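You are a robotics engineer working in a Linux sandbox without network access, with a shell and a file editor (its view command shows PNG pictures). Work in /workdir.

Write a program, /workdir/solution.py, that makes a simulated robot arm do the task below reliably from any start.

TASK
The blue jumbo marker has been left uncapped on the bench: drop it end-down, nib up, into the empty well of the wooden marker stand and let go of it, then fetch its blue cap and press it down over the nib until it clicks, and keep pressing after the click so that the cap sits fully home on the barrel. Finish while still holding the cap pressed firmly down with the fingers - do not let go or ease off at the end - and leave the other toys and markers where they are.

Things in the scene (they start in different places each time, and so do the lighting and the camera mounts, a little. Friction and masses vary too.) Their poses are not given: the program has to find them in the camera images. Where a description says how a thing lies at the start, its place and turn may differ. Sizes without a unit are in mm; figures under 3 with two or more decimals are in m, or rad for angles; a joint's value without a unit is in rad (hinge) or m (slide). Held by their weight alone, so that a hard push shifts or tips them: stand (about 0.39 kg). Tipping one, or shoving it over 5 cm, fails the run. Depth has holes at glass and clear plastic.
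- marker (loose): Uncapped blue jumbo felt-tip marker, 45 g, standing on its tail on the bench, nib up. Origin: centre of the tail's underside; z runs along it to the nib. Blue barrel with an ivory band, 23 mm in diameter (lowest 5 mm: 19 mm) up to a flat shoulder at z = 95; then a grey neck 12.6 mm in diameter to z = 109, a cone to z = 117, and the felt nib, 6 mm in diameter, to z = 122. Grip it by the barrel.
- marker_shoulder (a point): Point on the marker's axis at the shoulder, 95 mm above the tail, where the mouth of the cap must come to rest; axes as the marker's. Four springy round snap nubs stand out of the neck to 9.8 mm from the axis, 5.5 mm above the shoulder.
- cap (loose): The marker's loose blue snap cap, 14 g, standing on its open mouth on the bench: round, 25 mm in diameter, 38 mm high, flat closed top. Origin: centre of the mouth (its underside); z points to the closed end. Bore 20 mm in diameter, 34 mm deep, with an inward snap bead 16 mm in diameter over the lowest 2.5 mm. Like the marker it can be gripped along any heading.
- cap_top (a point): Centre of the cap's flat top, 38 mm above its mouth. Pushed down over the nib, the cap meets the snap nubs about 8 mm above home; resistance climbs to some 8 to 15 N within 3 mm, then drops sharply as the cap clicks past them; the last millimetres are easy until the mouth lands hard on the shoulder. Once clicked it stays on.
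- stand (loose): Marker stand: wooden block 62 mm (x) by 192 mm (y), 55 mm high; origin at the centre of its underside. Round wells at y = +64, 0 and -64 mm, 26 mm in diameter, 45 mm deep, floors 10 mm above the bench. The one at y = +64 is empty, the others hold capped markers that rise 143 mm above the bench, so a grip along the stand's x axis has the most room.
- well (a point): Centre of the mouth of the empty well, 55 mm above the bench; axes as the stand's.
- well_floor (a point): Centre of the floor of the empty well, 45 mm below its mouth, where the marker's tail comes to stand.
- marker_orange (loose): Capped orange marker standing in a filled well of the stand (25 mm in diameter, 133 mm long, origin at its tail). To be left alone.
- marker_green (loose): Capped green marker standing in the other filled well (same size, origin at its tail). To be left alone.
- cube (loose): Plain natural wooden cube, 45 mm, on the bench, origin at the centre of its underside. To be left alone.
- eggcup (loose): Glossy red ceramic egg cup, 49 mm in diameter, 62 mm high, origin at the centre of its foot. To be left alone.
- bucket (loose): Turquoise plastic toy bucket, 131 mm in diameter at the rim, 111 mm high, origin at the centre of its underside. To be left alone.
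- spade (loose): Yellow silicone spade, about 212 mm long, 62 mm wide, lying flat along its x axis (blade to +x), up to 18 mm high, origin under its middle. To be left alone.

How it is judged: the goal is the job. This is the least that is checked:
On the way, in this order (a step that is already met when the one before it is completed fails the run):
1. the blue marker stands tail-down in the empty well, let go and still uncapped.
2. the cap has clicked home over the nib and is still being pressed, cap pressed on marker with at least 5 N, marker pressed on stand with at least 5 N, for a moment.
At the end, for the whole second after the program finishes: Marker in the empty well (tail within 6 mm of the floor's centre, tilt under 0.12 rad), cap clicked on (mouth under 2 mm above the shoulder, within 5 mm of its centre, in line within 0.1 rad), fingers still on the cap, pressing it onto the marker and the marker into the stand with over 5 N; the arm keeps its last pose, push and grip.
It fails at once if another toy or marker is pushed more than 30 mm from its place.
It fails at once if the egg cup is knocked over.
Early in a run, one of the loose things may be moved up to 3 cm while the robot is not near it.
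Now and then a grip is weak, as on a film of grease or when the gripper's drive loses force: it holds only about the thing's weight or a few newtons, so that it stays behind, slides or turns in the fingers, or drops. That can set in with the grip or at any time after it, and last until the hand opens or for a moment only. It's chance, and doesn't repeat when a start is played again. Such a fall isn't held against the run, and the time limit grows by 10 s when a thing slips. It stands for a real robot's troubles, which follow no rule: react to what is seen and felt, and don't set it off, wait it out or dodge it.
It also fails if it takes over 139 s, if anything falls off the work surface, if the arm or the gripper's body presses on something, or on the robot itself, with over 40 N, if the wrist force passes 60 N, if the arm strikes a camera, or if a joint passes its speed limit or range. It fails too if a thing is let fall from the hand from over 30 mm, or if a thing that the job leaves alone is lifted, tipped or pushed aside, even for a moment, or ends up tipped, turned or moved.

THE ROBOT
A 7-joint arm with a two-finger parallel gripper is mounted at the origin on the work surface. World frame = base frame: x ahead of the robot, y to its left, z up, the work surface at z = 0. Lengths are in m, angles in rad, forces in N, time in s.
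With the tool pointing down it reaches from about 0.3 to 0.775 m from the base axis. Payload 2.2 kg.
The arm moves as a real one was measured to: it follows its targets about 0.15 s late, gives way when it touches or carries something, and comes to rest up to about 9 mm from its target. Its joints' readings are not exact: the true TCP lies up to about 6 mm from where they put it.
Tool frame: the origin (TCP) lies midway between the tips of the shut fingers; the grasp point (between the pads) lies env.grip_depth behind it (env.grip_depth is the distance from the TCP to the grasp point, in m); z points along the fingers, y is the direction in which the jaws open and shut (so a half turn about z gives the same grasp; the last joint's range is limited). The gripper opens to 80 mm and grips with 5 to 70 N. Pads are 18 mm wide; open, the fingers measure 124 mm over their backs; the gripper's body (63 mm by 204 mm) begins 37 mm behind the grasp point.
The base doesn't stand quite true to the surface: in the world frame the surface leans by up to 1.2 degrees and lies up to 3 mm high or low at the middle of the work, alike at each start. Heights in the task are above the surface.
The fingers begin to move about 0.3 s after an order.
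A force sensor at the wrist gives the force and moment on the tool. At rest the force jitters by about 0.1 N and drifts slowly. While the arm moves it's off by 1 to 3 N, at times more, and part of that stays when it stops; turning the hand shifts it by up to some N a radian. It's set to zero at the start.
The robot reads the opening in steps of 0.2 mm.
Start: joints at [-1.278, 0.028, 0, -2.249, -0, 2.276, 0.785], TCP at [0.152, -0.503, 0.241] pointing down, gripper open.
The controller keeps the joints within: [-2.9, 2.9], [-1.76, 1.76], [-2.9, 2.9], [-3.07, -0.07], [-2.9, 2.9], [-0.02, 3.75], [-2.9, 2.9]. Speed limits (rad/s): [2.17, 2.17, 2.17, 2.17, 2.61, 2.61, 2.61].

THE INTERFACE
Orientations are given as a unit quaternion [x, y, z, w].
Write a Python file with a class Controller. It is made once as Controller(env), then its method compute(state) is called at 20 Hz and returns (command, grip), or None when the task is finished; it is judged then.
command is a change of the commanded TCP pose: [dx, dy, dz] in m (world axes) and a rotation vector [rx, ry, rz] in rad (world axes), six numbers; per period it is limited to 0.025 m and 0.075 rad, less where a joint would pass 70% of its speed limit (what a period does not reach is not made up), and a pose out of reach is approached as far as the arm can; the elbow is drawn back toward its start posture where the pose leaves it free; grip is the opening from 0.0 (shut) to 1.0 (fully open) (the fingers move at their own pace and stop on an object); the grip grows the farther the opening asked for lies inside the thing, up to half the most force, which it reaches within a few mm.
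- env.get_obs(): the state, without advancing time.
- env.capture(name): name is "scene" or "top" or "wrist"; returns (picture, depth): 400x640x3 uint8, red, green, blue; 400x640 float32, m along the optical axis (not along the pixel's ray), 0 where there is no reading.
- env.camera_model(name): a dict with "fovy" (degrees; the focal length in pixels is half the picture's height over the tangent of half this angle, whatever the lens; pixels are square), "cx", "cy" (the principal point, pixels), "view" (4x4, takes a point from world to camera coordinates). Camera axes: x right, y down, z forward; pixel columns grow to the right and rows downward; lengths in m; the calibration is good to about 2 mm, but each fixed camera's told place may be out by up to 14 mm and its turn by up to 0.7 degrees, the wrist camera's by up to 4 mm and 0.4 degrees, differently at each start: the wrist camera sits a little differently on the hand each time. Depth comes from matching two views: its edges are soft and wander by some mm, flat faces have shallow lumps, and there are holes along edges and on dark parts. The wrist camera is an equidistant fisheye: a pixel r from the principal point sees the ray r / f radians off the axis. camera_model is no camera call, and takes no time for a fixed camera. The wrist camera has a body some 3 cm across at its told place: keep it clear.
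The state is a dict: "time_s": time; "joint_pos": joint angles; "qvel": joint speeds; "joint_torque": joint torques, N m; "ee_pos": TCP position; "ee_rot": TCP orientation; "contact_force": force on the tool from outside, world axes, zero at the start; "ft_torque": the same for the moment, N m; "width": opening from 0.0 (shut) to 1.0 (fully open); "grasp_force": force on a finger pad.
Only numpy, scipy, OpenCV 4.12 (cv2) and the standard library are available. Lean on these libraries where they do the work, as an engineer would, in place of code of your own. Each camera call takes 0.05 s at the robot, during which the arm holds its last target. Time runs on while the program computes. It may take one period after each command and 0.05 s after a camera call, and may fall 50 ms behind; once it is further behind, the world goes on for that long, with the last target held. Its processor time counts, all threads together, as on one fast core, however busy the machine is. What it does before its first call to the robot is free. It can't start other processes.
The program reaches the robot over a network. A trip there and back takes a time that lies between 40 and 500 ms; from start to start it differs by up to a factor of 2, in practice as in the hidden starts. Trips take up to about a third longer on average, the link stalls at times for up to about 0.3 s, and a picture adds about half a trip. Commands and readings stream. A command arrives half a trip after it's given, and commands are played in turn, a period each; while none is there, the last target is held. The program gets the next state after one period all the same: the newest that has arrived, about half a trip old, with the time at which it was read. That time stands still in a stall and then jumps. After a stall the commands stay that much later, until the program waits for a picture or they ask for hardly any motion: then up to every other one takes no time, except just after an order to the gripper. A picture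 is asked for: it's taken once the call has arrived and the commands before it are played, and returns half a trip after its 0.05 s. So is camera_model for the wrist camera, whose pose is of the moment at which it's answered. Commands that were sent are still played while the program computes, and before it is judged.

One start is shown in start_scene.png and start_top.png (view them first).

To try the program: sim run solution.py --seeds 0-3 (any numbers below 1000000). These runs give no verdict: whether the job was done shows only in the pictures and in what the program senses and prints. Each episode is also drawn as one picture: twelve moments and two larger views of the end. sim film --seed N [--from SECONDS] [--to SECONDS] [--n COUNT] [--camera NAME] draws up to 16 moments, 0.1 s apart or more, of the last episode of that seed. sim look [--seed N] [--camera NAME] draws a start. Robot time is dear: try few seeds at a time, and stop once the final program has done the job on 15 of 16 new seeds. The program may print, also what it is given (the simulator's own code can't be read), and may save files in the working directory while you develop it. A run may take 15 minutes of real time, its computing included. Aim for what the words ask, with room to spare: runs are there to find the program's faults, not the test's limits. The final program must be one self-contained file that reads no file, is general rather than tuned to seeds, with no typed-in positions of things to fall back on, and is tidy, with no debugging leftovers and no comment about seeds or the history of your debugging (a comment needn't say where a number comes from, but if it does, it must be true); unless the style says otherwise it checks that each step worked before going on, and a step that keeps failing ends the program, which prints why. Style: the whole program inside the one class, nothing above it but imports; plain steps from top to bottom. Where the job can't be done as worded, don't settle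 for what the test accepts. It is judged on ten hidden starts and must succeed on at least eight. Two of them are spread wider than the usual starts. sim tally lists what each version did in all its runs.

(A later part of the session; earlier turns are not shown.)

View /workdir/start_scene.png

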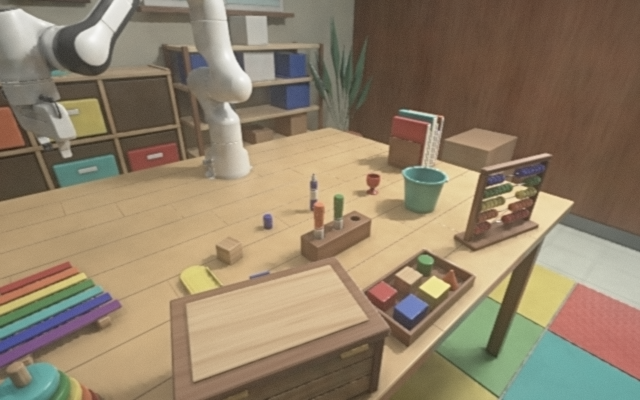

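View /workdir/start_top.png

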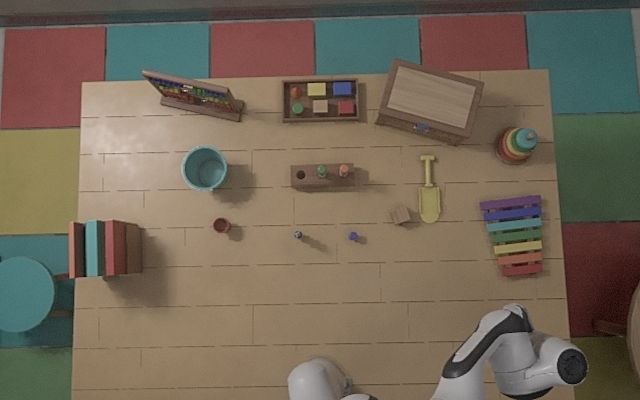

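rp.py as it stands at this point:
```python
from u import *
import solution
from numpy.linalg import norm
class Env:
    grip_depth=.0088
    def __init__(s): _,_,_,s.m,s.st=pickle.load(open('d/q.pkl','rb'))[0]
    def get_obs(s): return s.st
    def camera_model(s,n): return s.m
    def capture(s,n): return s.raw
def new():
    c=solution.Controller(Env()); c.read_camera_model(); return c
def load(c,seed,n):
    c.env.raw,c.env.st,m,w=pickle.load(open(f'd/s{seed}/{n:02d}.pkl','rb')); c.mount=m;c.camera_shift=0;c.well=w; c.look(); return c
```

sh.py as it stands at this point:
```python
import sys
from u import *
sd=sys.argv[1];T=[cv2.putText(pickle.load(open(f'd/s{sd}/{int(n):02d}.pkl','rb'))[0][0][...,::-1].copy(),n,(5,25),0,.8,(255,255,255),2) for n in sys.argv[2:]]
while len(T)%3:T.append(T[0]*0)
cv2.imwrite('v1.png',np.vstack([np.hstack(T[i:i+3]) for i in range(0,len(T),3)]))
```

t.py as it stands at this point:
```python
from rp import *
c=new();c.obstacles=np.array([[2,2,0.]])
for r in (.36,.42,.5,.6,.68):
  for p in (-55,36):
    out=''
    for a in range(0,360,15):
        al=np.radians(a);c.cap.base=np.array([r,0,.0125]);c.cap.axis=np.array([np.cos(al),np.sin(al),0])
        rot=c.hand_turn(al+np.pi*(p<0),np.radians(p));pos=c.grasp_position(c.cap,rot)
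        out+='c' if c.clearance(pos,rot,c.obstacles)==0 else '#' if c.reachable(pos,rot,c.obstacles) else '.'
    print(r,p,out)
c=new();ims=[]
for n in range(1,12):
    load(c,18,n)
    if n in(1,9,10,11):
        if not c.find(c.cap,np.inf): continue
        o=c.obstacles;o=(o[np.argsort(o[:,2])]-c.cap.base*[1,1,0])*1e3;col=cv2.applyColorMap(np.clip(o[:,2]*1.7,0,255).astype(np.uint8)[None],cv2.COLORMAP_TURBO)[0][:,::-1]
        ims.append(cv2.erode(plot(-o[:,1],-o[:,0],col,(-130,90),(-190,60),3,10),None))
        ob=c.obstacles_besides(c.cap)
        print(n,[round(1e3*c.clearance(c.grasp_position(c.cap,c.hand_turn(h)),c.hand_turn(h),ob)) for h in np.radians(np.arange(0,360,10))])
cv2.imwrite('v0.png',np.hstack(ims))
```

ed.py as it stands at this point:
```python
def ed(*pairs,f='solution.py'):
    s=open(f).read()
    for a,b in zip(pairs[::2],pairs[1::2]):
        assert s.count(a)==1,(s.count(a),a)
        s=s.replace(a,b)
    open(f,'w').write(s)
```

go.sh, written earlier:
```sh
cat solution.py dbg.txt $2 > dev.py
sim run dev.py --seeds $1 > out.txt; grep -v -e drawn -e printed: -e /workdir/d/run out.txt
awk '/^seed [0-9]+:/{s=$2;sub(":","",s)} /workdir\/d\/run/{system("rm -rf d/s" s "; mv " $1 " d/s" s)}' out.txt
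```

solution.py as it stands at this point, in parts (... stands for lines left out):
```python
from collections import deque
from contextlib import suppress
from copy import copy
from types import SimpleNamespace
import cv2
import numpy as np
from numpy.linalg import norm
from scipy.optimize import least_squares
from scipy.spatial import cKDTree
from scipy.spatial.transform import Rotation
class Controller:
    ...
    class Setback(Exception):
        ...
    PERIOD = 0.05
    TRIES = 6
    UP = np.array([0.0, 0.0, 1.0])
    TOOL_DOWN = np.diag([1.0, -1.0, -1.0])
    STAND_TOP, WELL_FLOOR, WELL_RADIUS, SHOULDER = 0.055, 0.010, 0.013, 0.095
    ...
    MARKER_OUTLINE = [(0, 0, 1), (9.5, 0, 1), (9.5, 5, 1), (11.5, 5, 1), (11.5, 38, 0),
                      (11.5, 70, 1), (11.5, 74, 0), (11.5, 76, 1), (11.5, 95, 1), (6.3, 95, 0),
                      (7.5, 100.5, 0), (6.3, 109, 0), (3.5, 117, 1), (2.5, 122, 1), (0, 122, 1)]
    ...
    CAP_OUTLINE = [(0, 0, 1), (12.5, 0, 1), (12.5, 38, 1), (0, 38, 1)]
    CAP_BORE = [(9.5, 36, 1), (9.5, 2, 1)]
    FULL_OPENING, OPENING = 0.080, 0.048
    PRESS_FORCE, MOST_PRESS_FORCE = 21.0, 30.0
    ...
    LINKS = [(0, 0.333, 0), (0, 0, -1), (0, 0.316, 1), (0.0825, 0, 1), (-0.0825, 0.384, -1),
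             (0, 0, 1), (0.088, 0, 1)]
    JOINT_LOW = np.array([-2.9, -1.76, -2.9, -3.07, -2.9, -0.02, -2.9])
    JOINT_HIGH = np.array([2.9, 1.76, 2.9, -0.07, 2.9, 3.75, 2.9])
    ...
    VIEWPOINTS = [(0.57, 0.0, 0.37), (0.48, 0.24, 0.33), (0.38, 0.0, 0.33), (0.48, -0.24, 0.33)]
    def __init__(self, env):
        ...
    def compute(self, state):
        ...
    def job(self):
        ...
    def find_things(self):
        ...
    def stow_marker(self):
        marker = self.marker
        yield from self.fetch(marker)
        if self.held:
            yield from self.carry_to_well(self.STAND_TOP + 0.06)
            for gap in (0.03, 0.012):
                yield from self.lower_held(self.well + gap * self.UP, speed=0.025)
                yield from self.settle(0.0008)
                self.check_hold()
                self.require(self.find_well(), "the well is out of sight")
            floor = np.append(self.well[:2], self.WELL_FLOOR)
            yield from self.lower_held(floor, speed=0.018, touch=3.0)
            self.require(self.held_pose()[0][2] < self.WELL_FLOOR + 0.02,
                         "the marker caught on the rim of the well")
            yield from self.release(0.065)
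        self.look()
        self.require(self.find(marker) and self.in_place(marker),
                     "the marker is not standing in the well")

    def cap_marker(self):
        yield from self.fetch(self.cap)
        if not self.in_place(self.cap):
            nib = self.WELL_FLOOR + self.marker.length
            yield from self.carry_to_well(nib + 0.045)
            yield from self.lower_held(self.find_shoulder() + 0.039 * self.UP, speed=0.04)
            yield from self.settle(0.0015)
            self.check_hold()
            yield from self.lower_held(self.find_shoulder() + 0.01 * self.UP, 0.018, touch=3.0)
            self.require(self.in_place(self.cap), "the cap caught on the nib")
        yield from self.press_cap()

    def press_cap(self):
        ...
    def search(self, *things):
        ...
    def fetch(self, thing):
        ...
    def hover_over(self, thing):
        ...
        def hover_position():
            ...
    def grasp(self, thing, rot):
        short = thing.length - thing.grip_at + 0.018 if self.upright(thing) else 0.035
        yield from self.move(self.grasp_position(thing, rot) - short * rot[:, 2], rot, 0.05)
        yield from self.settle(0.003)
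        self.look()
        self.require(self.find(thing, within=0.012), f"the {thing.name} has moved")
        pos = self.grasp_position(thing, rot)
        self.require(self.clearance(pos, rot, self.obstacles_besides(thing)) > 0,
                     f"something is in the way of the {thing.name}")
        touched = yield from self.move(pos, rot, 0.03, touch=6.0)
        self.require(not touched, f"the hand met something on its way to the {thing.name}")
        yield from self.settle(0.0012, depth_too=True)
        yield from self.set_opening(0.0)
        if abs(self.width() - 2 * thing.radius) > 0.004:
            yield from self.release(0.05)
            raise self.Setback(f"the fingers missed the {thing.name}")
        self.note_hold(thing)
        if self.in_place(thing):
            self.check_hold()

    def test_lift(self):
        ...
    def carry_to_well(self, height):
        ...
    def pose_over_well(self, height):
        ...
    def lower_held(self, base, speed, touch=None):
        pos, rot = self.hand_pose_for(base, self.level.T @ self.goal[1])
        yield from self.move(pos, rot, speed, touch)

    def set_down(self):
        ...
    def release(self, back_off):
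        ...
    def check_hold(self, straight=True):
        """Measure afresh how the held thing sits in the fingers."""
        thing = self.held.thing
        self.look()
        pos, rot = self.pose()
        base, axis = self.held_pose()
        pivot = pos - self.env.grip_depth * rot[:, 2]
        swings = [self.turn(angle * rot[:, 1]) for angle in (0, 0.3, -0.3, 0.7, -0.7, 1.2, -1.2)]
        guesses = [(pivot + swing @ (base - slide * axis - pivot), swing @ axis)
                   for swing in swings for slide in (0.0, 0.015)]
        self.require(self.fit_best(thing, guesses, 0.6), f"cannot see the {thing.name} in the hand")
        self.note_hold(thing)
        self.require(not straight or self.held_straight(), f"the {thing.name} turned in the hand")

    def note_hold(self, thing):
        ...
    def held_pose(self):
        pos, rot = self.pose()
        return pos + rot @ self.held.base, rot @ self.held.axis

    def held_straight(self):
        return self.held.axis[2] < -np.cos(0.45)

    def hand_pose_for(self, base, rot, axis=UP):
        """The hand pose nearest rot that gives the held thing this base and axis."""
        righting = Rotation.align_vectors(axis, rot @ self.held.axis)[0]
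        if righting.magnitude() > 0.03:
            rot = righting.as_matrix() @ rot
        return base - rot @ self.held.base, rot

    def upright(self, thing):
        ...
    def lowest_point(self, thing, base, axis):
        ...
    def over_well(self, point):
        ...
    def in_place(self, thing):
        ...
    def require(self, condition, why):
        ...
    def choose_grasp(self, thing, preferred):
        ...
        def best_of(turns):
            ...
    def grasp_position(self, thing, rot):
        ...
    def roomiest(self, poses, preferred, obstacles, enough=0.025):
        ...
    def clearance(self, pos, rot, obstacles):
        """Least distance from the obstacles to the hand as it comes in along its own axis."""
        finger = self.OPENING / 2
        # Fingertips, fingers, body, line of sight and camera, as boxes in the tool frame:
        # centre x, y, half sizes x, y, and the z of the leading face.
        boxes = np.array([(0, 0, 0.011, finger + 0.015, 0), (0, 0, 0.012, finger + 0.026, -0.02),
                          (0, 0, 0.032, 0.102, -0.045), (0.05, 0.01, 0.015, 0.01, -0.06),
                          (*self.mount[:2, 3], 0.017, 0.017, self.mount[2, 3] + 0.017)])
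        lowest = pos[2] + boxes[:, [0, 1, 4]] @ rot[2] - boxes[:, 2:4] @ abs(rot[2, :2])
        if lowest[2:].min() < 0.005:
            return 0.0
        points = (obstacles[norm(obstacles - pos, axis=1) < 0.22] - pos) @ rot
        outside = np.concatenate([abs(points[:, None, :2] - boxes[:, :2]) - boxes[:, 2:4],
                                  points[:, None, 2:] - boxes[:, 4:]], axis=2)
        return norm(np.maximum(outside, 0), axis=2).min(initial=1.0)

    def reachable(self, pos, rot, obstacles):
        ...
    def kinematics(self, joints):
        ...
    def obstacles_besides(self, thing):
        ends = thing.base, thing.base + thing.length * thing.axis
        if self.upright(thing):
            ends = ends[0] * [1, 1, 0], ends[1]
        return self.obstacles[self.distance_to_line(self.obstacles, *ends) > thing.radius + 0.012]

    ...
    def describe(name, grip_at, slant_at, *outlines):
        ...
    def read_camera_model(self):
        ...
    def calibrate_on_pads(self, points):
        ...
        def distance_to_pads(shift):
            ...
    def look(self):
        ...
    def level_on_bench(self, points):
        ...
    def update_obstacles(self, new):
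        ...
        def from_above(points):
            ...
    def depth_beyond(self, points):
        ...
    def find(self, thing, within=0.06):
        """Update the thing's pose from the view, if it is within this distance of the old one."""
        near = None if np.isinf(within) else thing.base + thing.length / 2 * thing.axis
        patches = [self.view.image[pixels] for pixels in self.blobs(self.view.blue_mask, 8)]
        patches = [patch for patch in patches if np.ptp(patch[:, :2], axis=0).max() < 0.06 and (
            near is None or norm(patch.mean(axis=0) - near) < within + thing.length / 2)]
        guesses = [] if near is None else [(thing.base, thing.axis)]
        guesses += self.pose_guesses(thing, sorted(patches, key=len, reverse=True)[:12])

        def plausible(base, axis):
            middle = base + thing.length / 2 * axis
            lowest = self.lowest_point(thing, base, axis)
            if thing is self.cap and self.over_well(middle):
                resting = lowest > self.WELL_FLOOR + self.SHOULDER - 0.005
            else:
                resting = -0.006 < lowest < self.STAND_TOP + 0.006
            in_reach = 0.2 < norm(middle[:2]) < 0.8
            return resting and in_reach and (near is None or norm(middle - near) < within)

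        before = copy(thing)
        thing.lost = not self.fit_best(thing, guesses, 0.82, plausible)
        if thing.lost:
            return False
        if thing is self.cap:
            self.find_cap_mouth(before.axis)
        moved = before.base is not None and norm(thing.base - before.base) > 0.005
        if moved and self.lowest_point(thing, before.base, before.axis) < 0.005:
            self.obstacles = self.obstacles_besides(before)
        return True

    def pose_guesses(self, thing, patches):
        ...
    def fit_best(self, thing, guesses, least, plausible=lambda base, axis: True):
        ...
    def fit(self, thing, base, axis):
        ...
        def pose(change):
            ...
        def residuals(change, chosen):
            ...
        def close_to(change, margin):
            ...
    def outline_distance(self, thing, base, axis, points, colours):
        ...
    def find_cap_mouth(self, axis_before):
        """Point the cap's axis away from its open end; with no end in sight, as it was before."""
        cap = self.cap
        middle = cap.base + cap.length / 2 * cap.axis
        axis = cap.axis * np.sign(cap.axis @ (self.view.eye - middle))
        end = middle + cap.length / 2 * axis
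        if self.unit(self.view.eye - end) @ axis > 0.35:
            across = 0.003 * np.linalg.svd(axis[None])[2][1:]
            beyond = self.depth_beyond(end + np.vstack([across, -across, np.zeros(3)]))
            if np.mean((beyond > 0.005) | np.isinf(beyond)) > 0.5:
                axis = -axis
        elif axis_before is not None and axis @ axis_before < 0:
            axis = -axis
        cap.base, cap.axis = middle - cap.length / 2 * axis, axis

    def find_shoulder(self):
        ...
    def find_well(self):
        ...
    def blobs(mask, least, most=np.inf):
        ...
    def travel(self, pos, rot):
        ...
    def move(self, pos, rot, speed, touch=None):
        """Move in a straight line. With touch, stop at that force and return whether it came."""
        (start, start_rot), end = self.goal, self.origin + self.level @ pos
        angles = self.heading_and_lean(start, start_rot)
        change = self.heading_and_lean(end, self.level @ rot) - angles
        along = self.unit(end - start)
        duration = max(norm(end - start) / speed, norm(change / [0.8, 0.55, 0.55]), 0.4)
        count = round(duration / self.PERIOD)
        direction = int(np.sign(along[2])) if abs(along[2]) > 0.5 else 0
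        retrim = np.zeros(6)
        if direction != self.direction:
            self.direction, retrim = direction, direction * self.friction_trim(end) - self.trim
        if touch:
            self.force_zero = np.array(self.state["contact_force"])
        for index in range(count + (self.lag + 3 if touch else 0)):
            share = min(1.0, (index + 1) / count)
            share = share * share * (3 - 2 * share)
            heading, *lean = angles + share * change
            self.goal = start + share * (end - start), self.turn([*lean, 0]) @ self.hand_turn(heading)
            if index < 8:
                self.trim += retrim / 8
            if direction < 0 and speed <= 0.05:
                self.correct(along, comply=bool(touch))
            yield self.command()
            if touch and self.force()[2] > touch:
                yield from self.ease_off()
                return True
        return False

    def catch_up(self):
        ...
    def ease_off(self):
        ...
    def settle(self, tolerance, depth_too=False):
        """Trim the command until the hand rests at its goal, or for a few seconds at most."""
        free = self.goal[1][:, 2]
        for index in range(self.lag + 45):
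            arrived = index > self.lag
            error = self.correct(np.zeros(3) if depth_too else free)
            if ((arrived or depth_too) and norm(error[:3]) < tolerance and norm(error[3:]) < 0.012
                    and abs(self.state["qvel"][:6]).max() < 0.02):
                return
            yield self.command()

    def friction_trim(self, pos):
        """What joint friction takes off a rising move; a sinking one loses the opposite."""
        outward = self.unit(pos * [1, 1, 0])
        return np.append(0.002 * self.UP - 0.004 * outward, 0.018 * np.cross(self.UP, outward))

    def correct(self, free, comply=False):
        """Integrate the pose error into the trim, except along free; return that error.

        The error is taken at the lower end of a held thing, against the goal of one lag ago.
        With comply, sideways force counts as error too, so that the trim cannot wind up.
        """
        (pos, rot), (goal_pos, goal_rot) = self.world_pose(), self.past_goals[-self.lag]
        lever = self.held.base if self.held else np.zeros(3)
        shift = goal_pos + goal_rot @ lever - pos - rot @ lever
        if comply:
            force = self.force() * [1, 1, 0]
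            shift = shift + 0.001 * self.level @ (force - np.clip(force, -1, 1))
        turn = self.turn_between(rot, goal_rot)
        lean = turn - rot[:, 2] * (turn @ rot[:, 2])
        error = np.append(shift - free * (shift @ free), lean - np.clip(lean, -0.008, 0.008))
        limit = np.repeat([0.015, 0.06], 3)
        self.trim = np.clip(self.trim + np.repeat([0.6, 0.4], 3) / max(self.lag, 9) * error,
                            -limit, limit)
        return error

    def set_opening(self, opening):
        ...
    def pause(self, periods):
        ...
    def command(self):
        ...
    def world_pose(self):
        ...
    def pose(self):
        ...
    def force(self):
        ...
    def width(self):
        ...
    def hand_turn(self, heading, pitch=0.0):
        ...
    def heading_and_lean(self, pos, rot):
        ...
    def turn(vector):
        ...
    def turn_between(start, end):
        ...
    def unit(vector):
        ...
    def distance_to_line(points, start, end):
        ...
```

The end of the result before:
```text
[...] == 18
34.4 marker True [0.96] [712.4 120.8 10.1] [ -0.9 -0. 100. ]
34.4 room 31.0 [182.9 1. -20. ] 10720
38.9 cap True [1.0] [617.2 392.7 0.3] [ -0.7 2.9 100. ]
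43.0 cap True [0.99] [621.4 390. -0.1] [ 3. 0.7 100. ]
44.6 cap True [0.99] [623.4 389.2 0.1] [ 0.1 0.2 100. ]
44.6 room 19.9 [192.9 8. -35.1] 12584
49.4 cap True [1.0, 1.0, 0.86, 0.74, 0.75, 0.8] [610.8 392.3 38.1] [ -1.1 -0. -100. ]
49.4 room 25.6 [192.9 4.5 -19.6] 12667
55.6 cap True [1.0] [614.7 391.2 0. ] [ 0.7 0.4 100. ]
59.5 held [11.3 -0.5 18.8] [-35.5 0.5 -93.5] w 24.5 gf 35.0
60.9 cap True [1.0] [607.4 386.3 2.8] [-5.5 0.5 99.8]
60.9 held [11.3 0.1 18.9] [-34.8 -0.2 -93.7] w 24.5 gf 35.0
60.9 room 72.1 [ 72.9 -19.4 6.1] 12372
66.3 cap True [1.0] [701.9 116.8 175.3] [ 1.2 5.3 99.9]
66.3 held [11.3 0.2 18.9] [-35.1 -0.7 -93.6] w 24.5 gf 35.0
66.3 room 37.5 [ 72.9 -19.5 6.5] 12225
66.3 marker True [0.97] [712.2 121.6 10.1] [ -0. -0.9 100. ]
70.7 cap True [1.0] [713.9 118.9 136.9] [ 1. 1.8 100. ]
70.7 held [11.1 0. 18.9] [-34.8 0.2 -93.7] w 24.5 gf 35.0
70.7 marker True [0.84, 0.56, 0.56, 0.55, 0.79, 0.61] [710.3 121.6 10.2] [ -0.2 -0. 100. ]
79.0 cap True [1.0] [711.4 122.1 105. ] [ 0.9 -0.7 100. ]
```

```bash
cd /workdir; awk '$1>19&&$1<42' d/s13/log | tr -s ' ' | cut -c1-120; awk '$1>25&&$1<31' d/s13/trace | tr -s ' ';  awk '$1>34&&$1<56&&NR%4==0' d/s18/trace | tr -s ' '|cut -c1-120; grep look d/s18/log | sed -n 8,13p; cat > t.py <<'E'
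from rp import *
c=new();ims=[]
for n in range(1,12):
    load(c,18,n)
    if n in(9,10,11):
        if not c.find(c.cap,np.inf): continue
        o=c.obstacles;o=(o[np.argsort(o[:,2])]-c.cap.base*[1,1,0])*1e3;col=cv2.applyColorMap(np.clip(o[:,2]*1.7,0,255).astype(np.uint8)[None],cv2.COLORMAP_TURBO)[0][:,::-1]
        ims.append(cv2.resize(cv2.erode(plot(-o[:,1],-o[:,0],col,(-130,90),(-100,40),3,10),None),(640,400)))
import os;os.system('python3 sh.py 18 9 10 11')
cv2.imwrite('v0.png',np.vstack([np.hstack(ims),cv2.imread('v1.png')]))
top=c.cap.base*[1,1,0]+[0,0,.038];print(c.depth_beyond(np.array([top+[x,y,0] for x in np.linspace(-.004,.004,5) for y in np.linspace(-.004,.004,5)]))*1e3)
E
python3 t.py
```

View /workdir/v0.png

```text
21.4 look 5 tcp [724.9 72.9 196.8] lag 11 q [ 0.1 0.6 0. -1.5 -0. 2.1 -0. ]
21.4 marker True [0.98] [722.4 75. 114.5] [ 2.5 -3.2 99.9]
21.4 held [-1. -1.7 82.3] [ 0.3 2. -100. ] w 21.9 gf 34.9
21.4 well True [718. 74.9 55. ]
21.4 room 25.0 [52.3 0. 0. ] 9905
26.3 look 6 tcp [719.7 74.3 166.1] lag 11 q [ 0.1 0.7 0. -1.5 -0. 2.2 -0. ]
26.3 marker True [0.98] [717.3 75. 83.9] [ 2.4 -1.5 100. ]
26.3 held [-0.9 -1.9 82.2] [ 0.2 2.2 -100. ] w 21.9 gf 34.9
26.3 well True [717.4 75.9 55. ]
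28.2 look 7 tcp [720.5 75.3 148.1] lag 11 q [ 0.1 0.7 0. -1.5 -0. 2.2 -0. ]
28.2 marker True [0.99] [717.9 76.2 65.9] [ 2.6 -1.8 100. ]
28.2 held [-0.8 -2.2 82.2] [ 0.1 2.6 -100. ] w 21.9 gf 34.9
28.2 well True [716.9 76.7 55. ]
32.3 look 8 tcp [721.2 76.2 172.4] lag 11 q [ 0.1 0.6 0. -1.5 -0. 2.2 -0. ]
32.3 marker True [0.98] [719.3 76.4 90.2] [ 1.7 -1. 100. ]
32.3 held [-0.9 -2. 82.2] [ 0.2 2.4 -100. ] w 21.9 gf 35.0
32.3 room 70.9 [52.3 0. 0. ] 10041
33.7 look 9 tcp [718.7 75.2 197.3] lag 11 q [ 0.1 0.6 0. -1.5 -0. 2.2 -0. ]
33.7 marker True [0.98] [716.2 75.2 115.2] [ 2.4 -0.7 100. ]
33.7 held [-1.1 -1.9 82.2] [ 0.4 2.3 -100. ] w 21.9 gf 35.0
33.7 well True [718.3 75.4 55. ]
33.7 room 20.8 [52.3 0. 0. ] 9960
36.2 look 10 tcp [720.7 75.7 165.6] lag 11 q [ 0.1 0.7 -0. -1.5 -0. 2.2 -0. ]
36.2 marker True [0.99] [718.6 75.8 83.3] [ 2. -0.8 100. ]
36.2 held [-0.9 -1.9 82.2] [ 0.3 2.2 -100. ] w 21.9 gf 35.0
36.2 well True [718.1 75.8 55. ]
38.2 look 11 tcp [721.1 75.9 147.6] lag 11 q [ 0.1 0.7 -0. -1.5 -0. 2.2 -0. ]
38.2 marker True [0.97] [718.7 76.2 65.2] [ 2.3 -1. 100. ]
38.2 held [-0.9 -2.2 82.4] [ 0.2 2.6 -100. ] w 21.9 gf 35.0
38.2 well True [717.7 76.3 55. ]
25.06 [719.6 73.5 166.1] err [-0.7 -0.8 -1.2] [ 1.7 2.1 12.3] trim [ 6.2 1.1 -1.9 -5.4 -17.9 0. ] F [-0.5 0.1 -1. ] w 21.9 35 [-0.9 -0.6 83.8]
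25.26 [719.6 73.6 166.1] err [-0.7 -0.7 -1.2] [ 1.3 2. 12.4] trim [ 6.4 1.2 -1.9 -5.4 -17.9 0. ] F [-0.4 0.1 -1.1] w 21.9 35 [-0.9 -0.5 83.8]
25.46 [719.6 73.7 166.1] err [-0.7 -0.6 -1.2] [ 0.9 1.9 12.6] trim [ 6.6 1.3 -1.9 -5.4 -17.9 0. ] F [-0.2 -0.1 -0.9] w 21.9 35 [-0.9 -0.5 83.8]
25.65 [719.6 73.8 166.1] err [-0.7 -0.5 -1.2] [ 0.6 1.7 12.7] trim [ 6.8 1.4 -1.9 -5.4 -17.9 0. ] F [-0.1 -0.4 -0.7] w 21.9 35 [-0.9 -0.4 83.9]
26.48 [719.7 74.3 166.2] err [-0.5 -0.3 -1. ] [-0.6 1. 13. ] trim [ 6.9 1.5 -1.9 -5.4 -17.9 0. ] F [-0.2 0.1 -0.7] w 21.9 35 [-0.1 -0.8 83.9]
26.67 [719.7 74.3 166.1] err [-0.5 -0.3 -1. ] [-0.6 1. 13. ] trim [ 7. 1.5 -1.9 -5.4 -17.9 0. ] F [-0.4 0. -0.6] w 21.9 35 [-0.1 -0.8 83.9]
26.88 [719.7 74.3 166. ] err [-0.5 -0.3 -0.1] [-0.6 1.2 13. ] trim [ 7.2 1.6 -1.9 -5.4 -17.9 0. ] F [-0.3 0.1 -0.5] w 21.9 35 [-0.2 -0.8 83.8]
27.07 [719.6 74.5 162.2] err [-0.6 -0.3 2.2] [-0.7 2.2 13. ] trim [ 7.3 1.7 -1.9 -5.4 -17.9 0. ] F [-0.6 0.6 0.2] w 21.9 35 [-0.4 -0.7 80. ]
27.27 [719.6 74.8 153.8] err [-0.3 -0.2 1. ] [-0.8 3.1 13.1] trim [ 7.5 1.7 -1.9 -5.4 -17.9 0. ] F [ 0.6 -0.1 -0.7] w 21.9 35 [-0.5 -0.3 71.6]
27.47 [719.7 75.1 147.9] err [ 0. -0.1 -1.3] [-0.8 2.7 13.1] trim [ 7.5 1.8 -1.9 -5.4 -17.9 0. ] F [-0.2 0.2 -0.6] w 21.9 35 [-0.3 -0.1 65.7]
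28.28 [720.5 75.3 148.1] err [ 0.8 0.1 -1.2] [-1.1 0.5 13.3] trim [ 7.5 1.8 -1.9 -5.4 -17.9 0. ] F [-0.1 0.2 0.1] w 21.9 35 [ 1. -0.6 65.9]
28.49 [720.5 75.3 148.1] err [ 0.8 0.1 -1.2] [-0.7 1. 13.3] trim [ 7.3 1.8 -1.9 -5.4 -17.9 0. ] F [-0. 0.1 0.1] w 21.9 35 [ 1. -0.6 65.9]
28.69 [720.5 75.3 148.1] err [ 0.8 0.1 -1.2] [ 0. 2.1 13.3] trim [ 7.1 1.8 -1.9 -5.4 -17.9 0. ] F [-0.1 0.1 0.2] w 21.9 35 [ 1. -0.6 65.9]
28.89 [720.5 75.3 148.1] err [ 0.8 0.1 -0.6] [ 1. 3.5 13.4] trim [ 7. 1.8 -1.9 -5.4 -17.9 0. ] F [ 0. -0.2 -0. ] w 21.9 35 [ 1. -0.6 65.9]
29.09 [720.3 75.4 147.1] err [0.6 0.1 0.2] [ 2. 6.2 13.3] trim [ 6.8 1.8 -1.9 -5.4 -17.9 0. ] F [ 0.2 -0.3 -0.1] w 21.9 35 [ 0.7 -0.5 64.9]
29.29 [720.3 75.6 144.4] err [0.8 0.2 0.4] [ 3.1 7.9 13.2] trim [ 6.7 1.8 -1.9 -5.4 -17.9 0. ] F [ 0.1 -0.5 -0.9] w 21.9 35 [ 0.8 -0.3 62.2]
29.49 [720.5 75.9 140.9] err [1.1 0.4 0.5] [ 4.4 9.2 12.9] trim [ 6.6 1.7 -1.9 -5.4 -17.9 0. ] F [-0. -0.1 -0.4] w 21.9 35 [ 1. -0. 58.7]
29.69 [720.7 76.2 136.8] err [1.5 0.5 0.8] [ 5.6 10.3 12.6] trim [ 6.4 1.6 -1.9 -5.4 -17.9 0. ] F [ 0.1 -0.3 -0.1] w 21.9 35 [ 1.3 0.2 54.6]
29.89 [720.9 76.5 132.2] err [1.9 0.7 1. ] [ 6.4 10.5 12.2] trim [ 6.2 1.4 -1.9 -5.4 -17.9 0. ] F [-1.1 0.1 7.6] w 21.9 35 [ 1.7 0.5 50. ]
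30.09 [721.3 77. 132.1] err [2.3 1.1 6.1] [ 6. 8.1 11.8] trim [ 6.2 1.4 -1.9 -5.4 -17.9 0. ] F [-1. -0.1 5.8] w 21.9 35 [ 2.3 1. 49.9]
30.29 [721.5 77.5 131.8] err [ 2.5 1.4 11.1] [ 5.7 5.5 11.3] trim [ 6.2 1.4 -1.9 -5.4 -17.9 0. ] F [-2.5 -0. 10.9] w 21.9 35 [ 2.7 1.4 49.6]
30.49 [722.1 77.5 132.2] err [3.1 1.3 0.1] [ 5. 2.9 10.9] trim [ 6.2 1.4 -1.9 -5.4 -17.9 0. ] F [-2. 0.2 5.2] w 21.9 35 [ 3.5 1.3 50. ]
30.69 [722.1 77.5 132.2] err [3.1 1.3 0.1] [4.3 2.5 9.4] trim [ 2.4 0.7 -0.4 -4.1 -4.5 0. ] F [-1.8 -0.1 5.1] w 21.9 35 [ 3.5 1.4 50. ]
30.89 [722.1 77.5 132.2] err [3.1 1.3 0.1] [2.1 1.3 4.8] trim [-2.7 -0.2 1.5 -2.4 13.4 0. ] F [-1.8 -0.2 5.3] w 21.9 35 [ 3.5 1.4 50. ]
34.56 [714.6 120.6 157.5] err [ 1. -1.6 -0.5] [-5.9 2.5 -1.8] trim [-3.9 -0.7 2. -3.1 17.7 0. ] F [ 0.2 -0.5 0.9] w 56.1
35.36 [714.9 120.6 166.4] err [ 1.5 -1.6 -3.9] [ 1. 31.8 -203.3] trim [-0. 0. 0. 0. 0. 0.] F [ 0.5 -0.6 0.4] w 48.4 0 
36.16 [687.3 180. 165.2] err [10.6 -4.6 -4.8] [ 96.5 135.4 -670.6] trim [-0. 0. 0. 0. 0. 0.] F [ 0.1 -0.5 2.3] w 47.9 0 
36.96 [613.7 299.8 164.8] err [ 7.1 -4.4 -5.3] [ 162.5 124.2 -553.7] trim [-0. 0. 0. 0. 0. 0.] F [1. 0.1 1.2] w 47.9 0 
37.76 [563.8 380.1 164.8] err [ 1.2 0.9 -5.6] [ 20. 33.9 -68.3] trim [ 2.1 1.4 -1.2 6.4 -9.3 0. ] F [-0.1 -0.5 0.5] w 47
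39.36 [561.9 379.9 132. ] err [ 0.6 -1.7 -3.5] [-1.9 1.7 -5.2] trim [-1.6 -1.1 1. -5.1 7.4 0. ] F [ 0.3 -0.5 0.9] w 47.9
40.16 [561.8 380.7 133.3] err [-0.5 -1.1 -3.2] [-115.7 -59.2 326.1] trim [-0. 0. 0. 0. 0. 0.] F [ 0.5 -0.4 0.7] w 47.9 0
40.96 [576.4 380.5 140.9] err [-4.6 -5.3 2.6] [-138.8 -131.8 680.5] trim [-0. 0. 0. 0. 0. 0.] F [0.2 0.2 0.9] w 47.9 0 
41.77 [602.5 385.3 142.7] err [-3.9 -6. 2.2] [-27.1 -90. 446.9] trim [-0. 0. 0. 0. 0. 0.] F [0.7 0.2 0.1] w 47.9 0 
43.41 [616. 391.2 144.1] err [-1.4 -2.8 0.8] [ -0.1 -15.5 12.3] trim [-0. 0. 0. 0. 0. 0.] F [ 0. -0.2 0.8] w 47.9 0 
44.88 [620.3 388.2 143.3] err [-2.5 -1.4 0.7] [12.3 -8.3 7.8] trim [-2.5 -1.6 1.5 -7.2 11.4 0. ] F [-0.1 -0.3 0.9] w 47.
45.67 [623.1 389.9 180.9] err [1.5 0.5 1.9] [ 9.5 95. -303.2] trim [-0. 0. 0. 0. 0. 0.] F [ 0.7 -0.3 1.1] w 47.9 0 
46.48 [607.2 387.7 173.3] err [ 8.7 3.7 -5.5] [ 122.8 225.6 -643.5] trim [-0. 0. 0. 0. 0. 0.] F [0.9 1.3 0.7] w 47.9 0 
47.28 [571. 378.7 172. ] err [ 7.2 2.8 -6.8] [ 230.3 224.5 -500.4] trim [-0. 0. 0. 0. 0. 0.] F [-1.3 0.4 1.3] w 47.9 0 
48.08 [544.2 370.4 173. ] err [ 4.5 0.2 -5.9] [ 40.6 47.4 -86.9] trim [ 0.8 0.6 -0.5 2.6 -3.7 0. ] F [ 0.2 -0.1 0.5] w 4
49.72 [537. 368. 137.7] err [ 2.3 -1.6 -1.8] [ 12.7 -63.3 -14.1] trim [ 2.1 1.4 -1.2 6.4 -9.2 0. ] F [-0. 0. 0.6] w 47.9
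50.51 [558.5 376.9 128. ] err [ -9.1 -5.3 -13.5] [ 36.4 -176. -25.7] trim [ 6. 2.9 -1. 9.4 2.9 0. ] F [ 1.6 0.5 -0. ] w 
51.32 [573.4 381.9 118.3] err [-6.8 -3.4 2.5] [ 32.3 -70.2 -12.4] trim [10.3 6.1 0.9 -0.2 56.1 0. ] F [ 0.2 -0.9 0.8] w 
52.12 [595.3 389.6 66.8] err [-3.7 -0. 3.6] [ 22.5 -25.5 -12.3] trim [13.5 7. 2.2 -7. 60. 0. ] F [ 0.2 -0.4 1. ] w 47.9 
52.91 [607.1 392. 47.1] err [2.1 1. 0.9] [ 18.5 -19. -13.3] trim [ 13.1 6.9 2.1 -10. 60. 0. ] F [-0. -0.8 0.8] w 47.9 0 
53.71 [607.1 392.3 46.5] err [2.1 1.3 0.3] [ 12.9 -18. -13.9] trim [ 11.2 5.9 1.3 -10.9 60. 0. ] F [-0. -0.6 0.7] w 47.9
54.52 [606.9 392.1 45.4] err [ 1.9 1.1 -0.7] [ 8.8 -16.4 -14.8] trim [ 9.8 4.9 0.6 -10.9 60. 0. ] F [-0.5 -0.2 0.6] w 47
55.91 [606.3 391.2 44. ] err [ 0.5 -0.1 -1.9] [ 3. -8.1 -15.8] trim [ 9.5 4.6 0.5 -10.9 60. 0. ] F [-0.4 0.2 0.2] w 47.9
34.4 look 8 tcp [714.6 120.6 157.5] lag 11 q [ 0.2  0.7  0.  -1.5 -0.   2.2 -0.3]
38.9 look 9 tcp [561.7 380.1 132. ] lag 11 q [ 0.6  0.5 -0.  -2.  -0.5  2.7 -1.3]
43.0 look 10 tcp [616.  391.1 144.1] lag 11 q [ 0.7  0.7 -0.2 -1.5  0.1  2.2  0. ]
44.6 look 11 tcp [620.2 388.2 143.3] lag 11 q [ 0.7  0.7 -0.1 -1.5  0.1  2.2  0. ]
49.4 look 12 tcp [537.1 367.9 137.6] lag 11 q [ 1.1  0.5 -0.6 -2.1 -1.3  3.2 -0.6]
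55.6 look 13 tcp [606.2 391.2  43.9] lag 11 q [ 0.7  0.8 -0.1 -1.8 -0.3  2.9 -1.7]
[ -0.0553  -0.3641  -1.3631  -1.0902  -0.0278   0.1822  -0.6509   0.3375  -0.5049   0.5241  -0.8901  -0.0027   0.0251  -1.2039  -0.3583  -0.8177  -0.1723
  -0.8021 -12.1091     -inf     -inf     -inf -75.2861 -75.6003 -76.7029]
```

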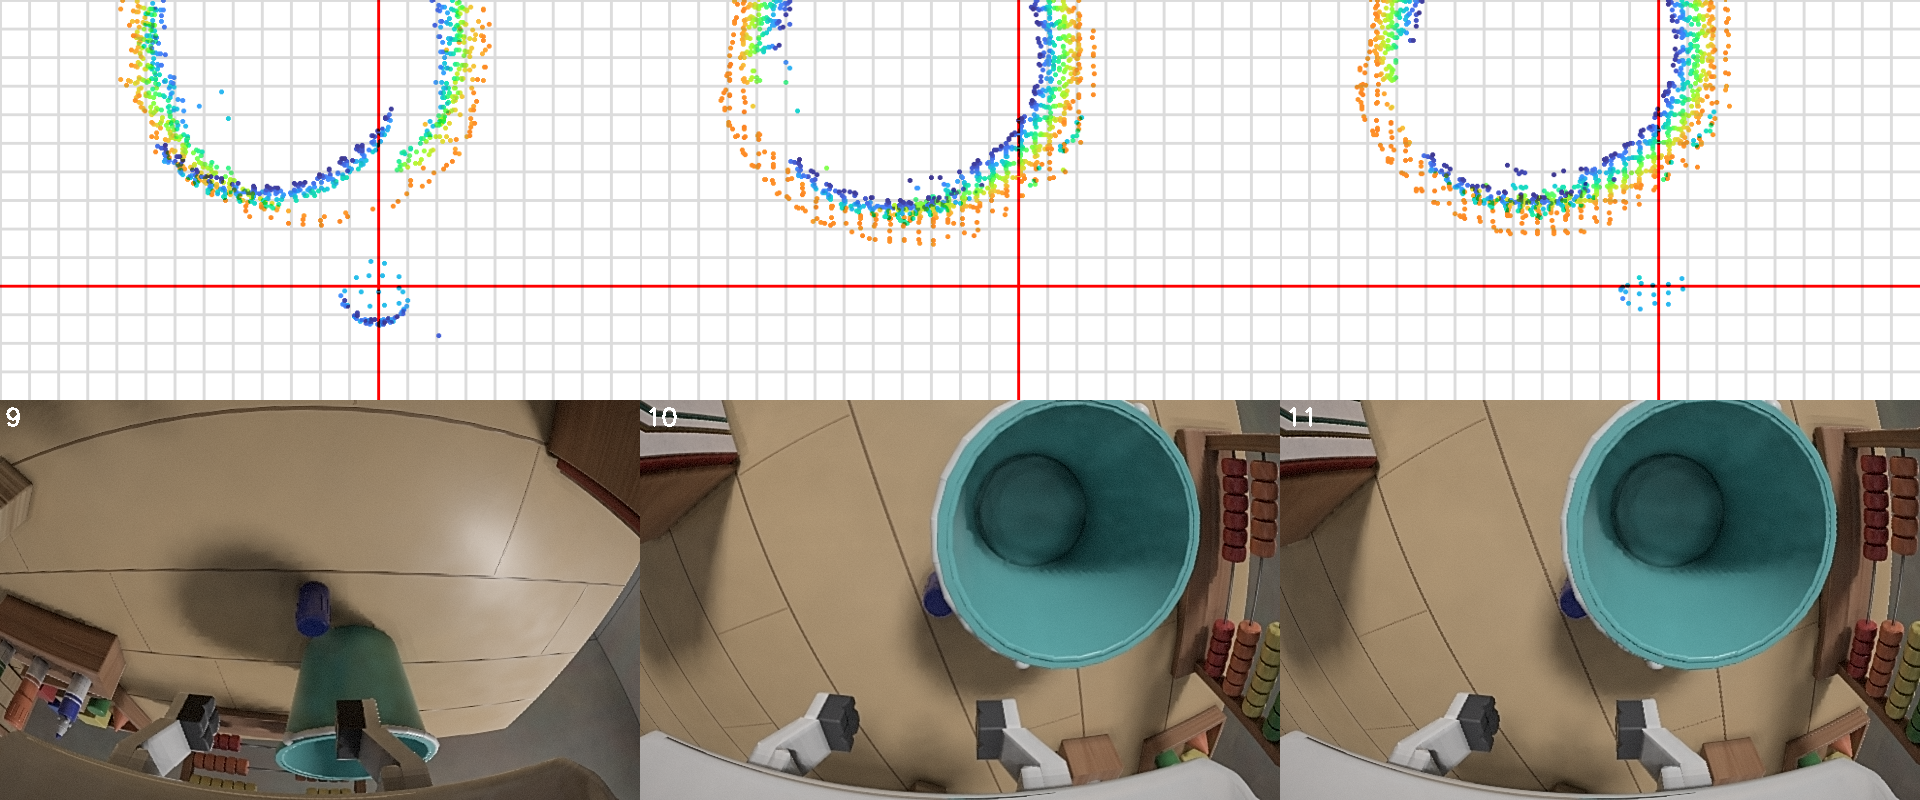

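```bash
cd /workdir; python3 - <<'E'
from ed import ed
s=open('solution.py').read()
def between(a,b): return s[s.index(a):s.index(b)]
ed(between("        if self.unit(self.view.eye - end) @ axis","        cap.base, cap.axis = middle"),
"""        spots = np.mgrid[-2:3, -2:3].reshape(2, -1).T @ np.linalg.svd(axis[None])[2][1:]
        beyond = self.depth_beyond(end + 0.0015 * spots)
        beyond = beyond[beyond > -0.004]
        if len(beyond) >= 8 and self.unit(self.view.eye - end) @ axis > 0.35:
            if np.median(beyond) > 0.005:
                axis = -axis
        elif axis_before is not None and axis @ axis_before < 0:
            axis = -axis
""",
"""        self.note_hold(thing)
        self.require(not straight""","""        if thing is self.cap:
            self.find_cap_mouth(axis)
        self.note_hold(thing)
        self.require(not straight""",
"        return norm(np.maximum(outside, 0), axis=2).min(initial=1.0)\n",
"""        distances = np.sort(norm(np.maximum(outside, 0), axis=2).min(axis=1))
        return distances[2] if len(distances) > 2 else 1.0  # One or two points may be strays.
""",
"> thing.radius + 0.012]","> thing.radius + 0.014]",
"""        pos, rot = self.hand_pose_for(base, self.level.T @ self.goal[1])
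""","""        # Turning the hand upsets the fine positioning, so a slight lean is left as it is.
        pos, rot = self.hand_pose_for(base, self.level.T @ self.goal[1], slack=0.035)
""","rot, axis=UP):","rot, axis=UP, slack=0.0):","magnitude() > 0.03:","magnitude() > slack:",
between("            for gap in (0.03","                self.check_hold()\n                self.require(self.find_well()"),
"""            for gap, tolerance in ((0.03, 0.0018), (0.011, 0.0012)):
                yield from self.lower_held(self.well + gap * self.UP, speed=0.02)
                yield from self.settle(tolerance)
""",
"""            floor = np.append(""","""            yield from self.lower_held(self.well + 0.003 * self.UP, speed=0.008)
            floor = np.append(""",
"""        limit = np.repeat([0.015, 0.06], 3)
        self.trim = np.clip(self.trim + np.repeat([0.6, 0.4], 3) / max(self.lag, 9) * error,
                            -limit, limit)
""","""        gain, limit = np.repeat([0.6, 0.4], 3) / max(self.lag, 9), np.repeat([0.005, 0.02], 3)
        self.trim = np.clip(self.trim + gain * np.clip(error, -limit, limit), -4 * limit, 4 * limit)
""",
"""                    and abs(self.state["qvel"][:6]).max() < 0.02):
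                return
            yield self.command()
""","""                    and abs(self.state["qvel"][:6]).max() < 0.02):
                break
            yield self.command()
        # Trim beyond what friction explains makes up for dropped commands, and is kept for good.
        beyond, usual = self.trim + self.friction_trim(self.goal[0]), np.repeat([0.005, 0.02], 3)
        lasting = beyond - np.clip(beyond, -usual, usual)
        self.sent = self.sent[0] - lasting[:3], self.turn(-lasting[3:]) @ self.sent[1]
        self.trim -= lasting
""",
"""        duration = max(norm(end - start) / speed, norm(change / [0.8, 0.55, 0.55]), 0.4)
""","""        at_wrist = change - [np.arctan2(end[1], end[0]) - np.arctan2(start[1], start[0]), 0, 0]
        duration = max(norm(end - start) / speed, norm(at_wrist / [0.8, 0.45, 0.45]), 0.4)
""")
E
bash go.sh 16-23 
```

```text
seed 16: ran (64.65 s, 1.08 s of it while the program computed)
  peaks (forces smoothed over 0.04 s; joint_speed as a share of its limit): {'wrist_N': 25.26, 'joint_speed': 0.47}
    Done: the cap is home and held down with 25 N.
seed 17: ran (66.29 s, 0.87 s of it while the program computed)
  peaks (forces smoothed over 0.04 s; joint_speed as a share of its limit): {'wrist_N': 31.92, 'joint_speed': 0.55}
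    Done: the cap is home and held down with 32 N.
seed 18: ran (50.67 s, 2.12 s of it while the program computed)
  peaks (forces smoothed over 0.04 s; joint_speed as a share of its limit): {'wrist_N': 3.19, 'joint_speed': 0.46}
    38.4 s, cap_marker: there is no room for the hand
    42.5 s, cap_marker: there is no room for the hand
    44.1 s, cap_marker: there is no room for the hand
    45.8 s, cap_marker: there is no room for the hand
    47.4 s, cap_marker: there is no room for the hand
    49.0 s, cap_marker: there is no room for the hand
    Stopping: cap_marker failed 6 times, as listed above.
seed 19: ran (67.48 s, 0.86 s of it while the program computed)
  peaks (forces smoothed over 0.04 s; joint_speed as a share of its limit): {'wrist_N': 22.72, 'joint_speed': 0.47}
    Done: the cap is home and held down with 23 N.
seed 20: ran (60.2 s, 0.83 s of it while the program computed)
  peaks (forces smoothed over 0.04 s; joint_speed as a share of its limit): {'wrist_N': 25.01, 'joint_speed': 0.44}
    Done: the cap is home and held down with 25 N.
seed 21: ran (60.91 s, 0.97 s of it while the program computed)
  peaks (forces smoothed over 0.04 s; joint_speed as a share of its limit): {'wrist_N': 23.68, 'joint_speed': 0.44}
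    Done: the cap is home and held down with 24 N.
seed 22: ran (88.12 s, 1.16 s of it while the program computed)
  peaks (forces smoothed over 0.04 s; joint_speed as a share of its limit): {'wrist_N': 25.03, 'joint_speed': 0.56}
    48.8 s, cap_marker: the grip on the cap is too weak
    73.2 s, cap_marker: the cap slid in the fingers
    Done: the cap is home and held down with 25 N.
seed 23: ran (66.53 s, 0.74 s of it while the program computed)
  peaks (forces smoothed over 0.04 s; joint_speed as a share of its limit): {'wrist_N': 22.93, 'joint_speed': 0.58}
    Done: the cap is home and held down with 23 N.
8 run
```

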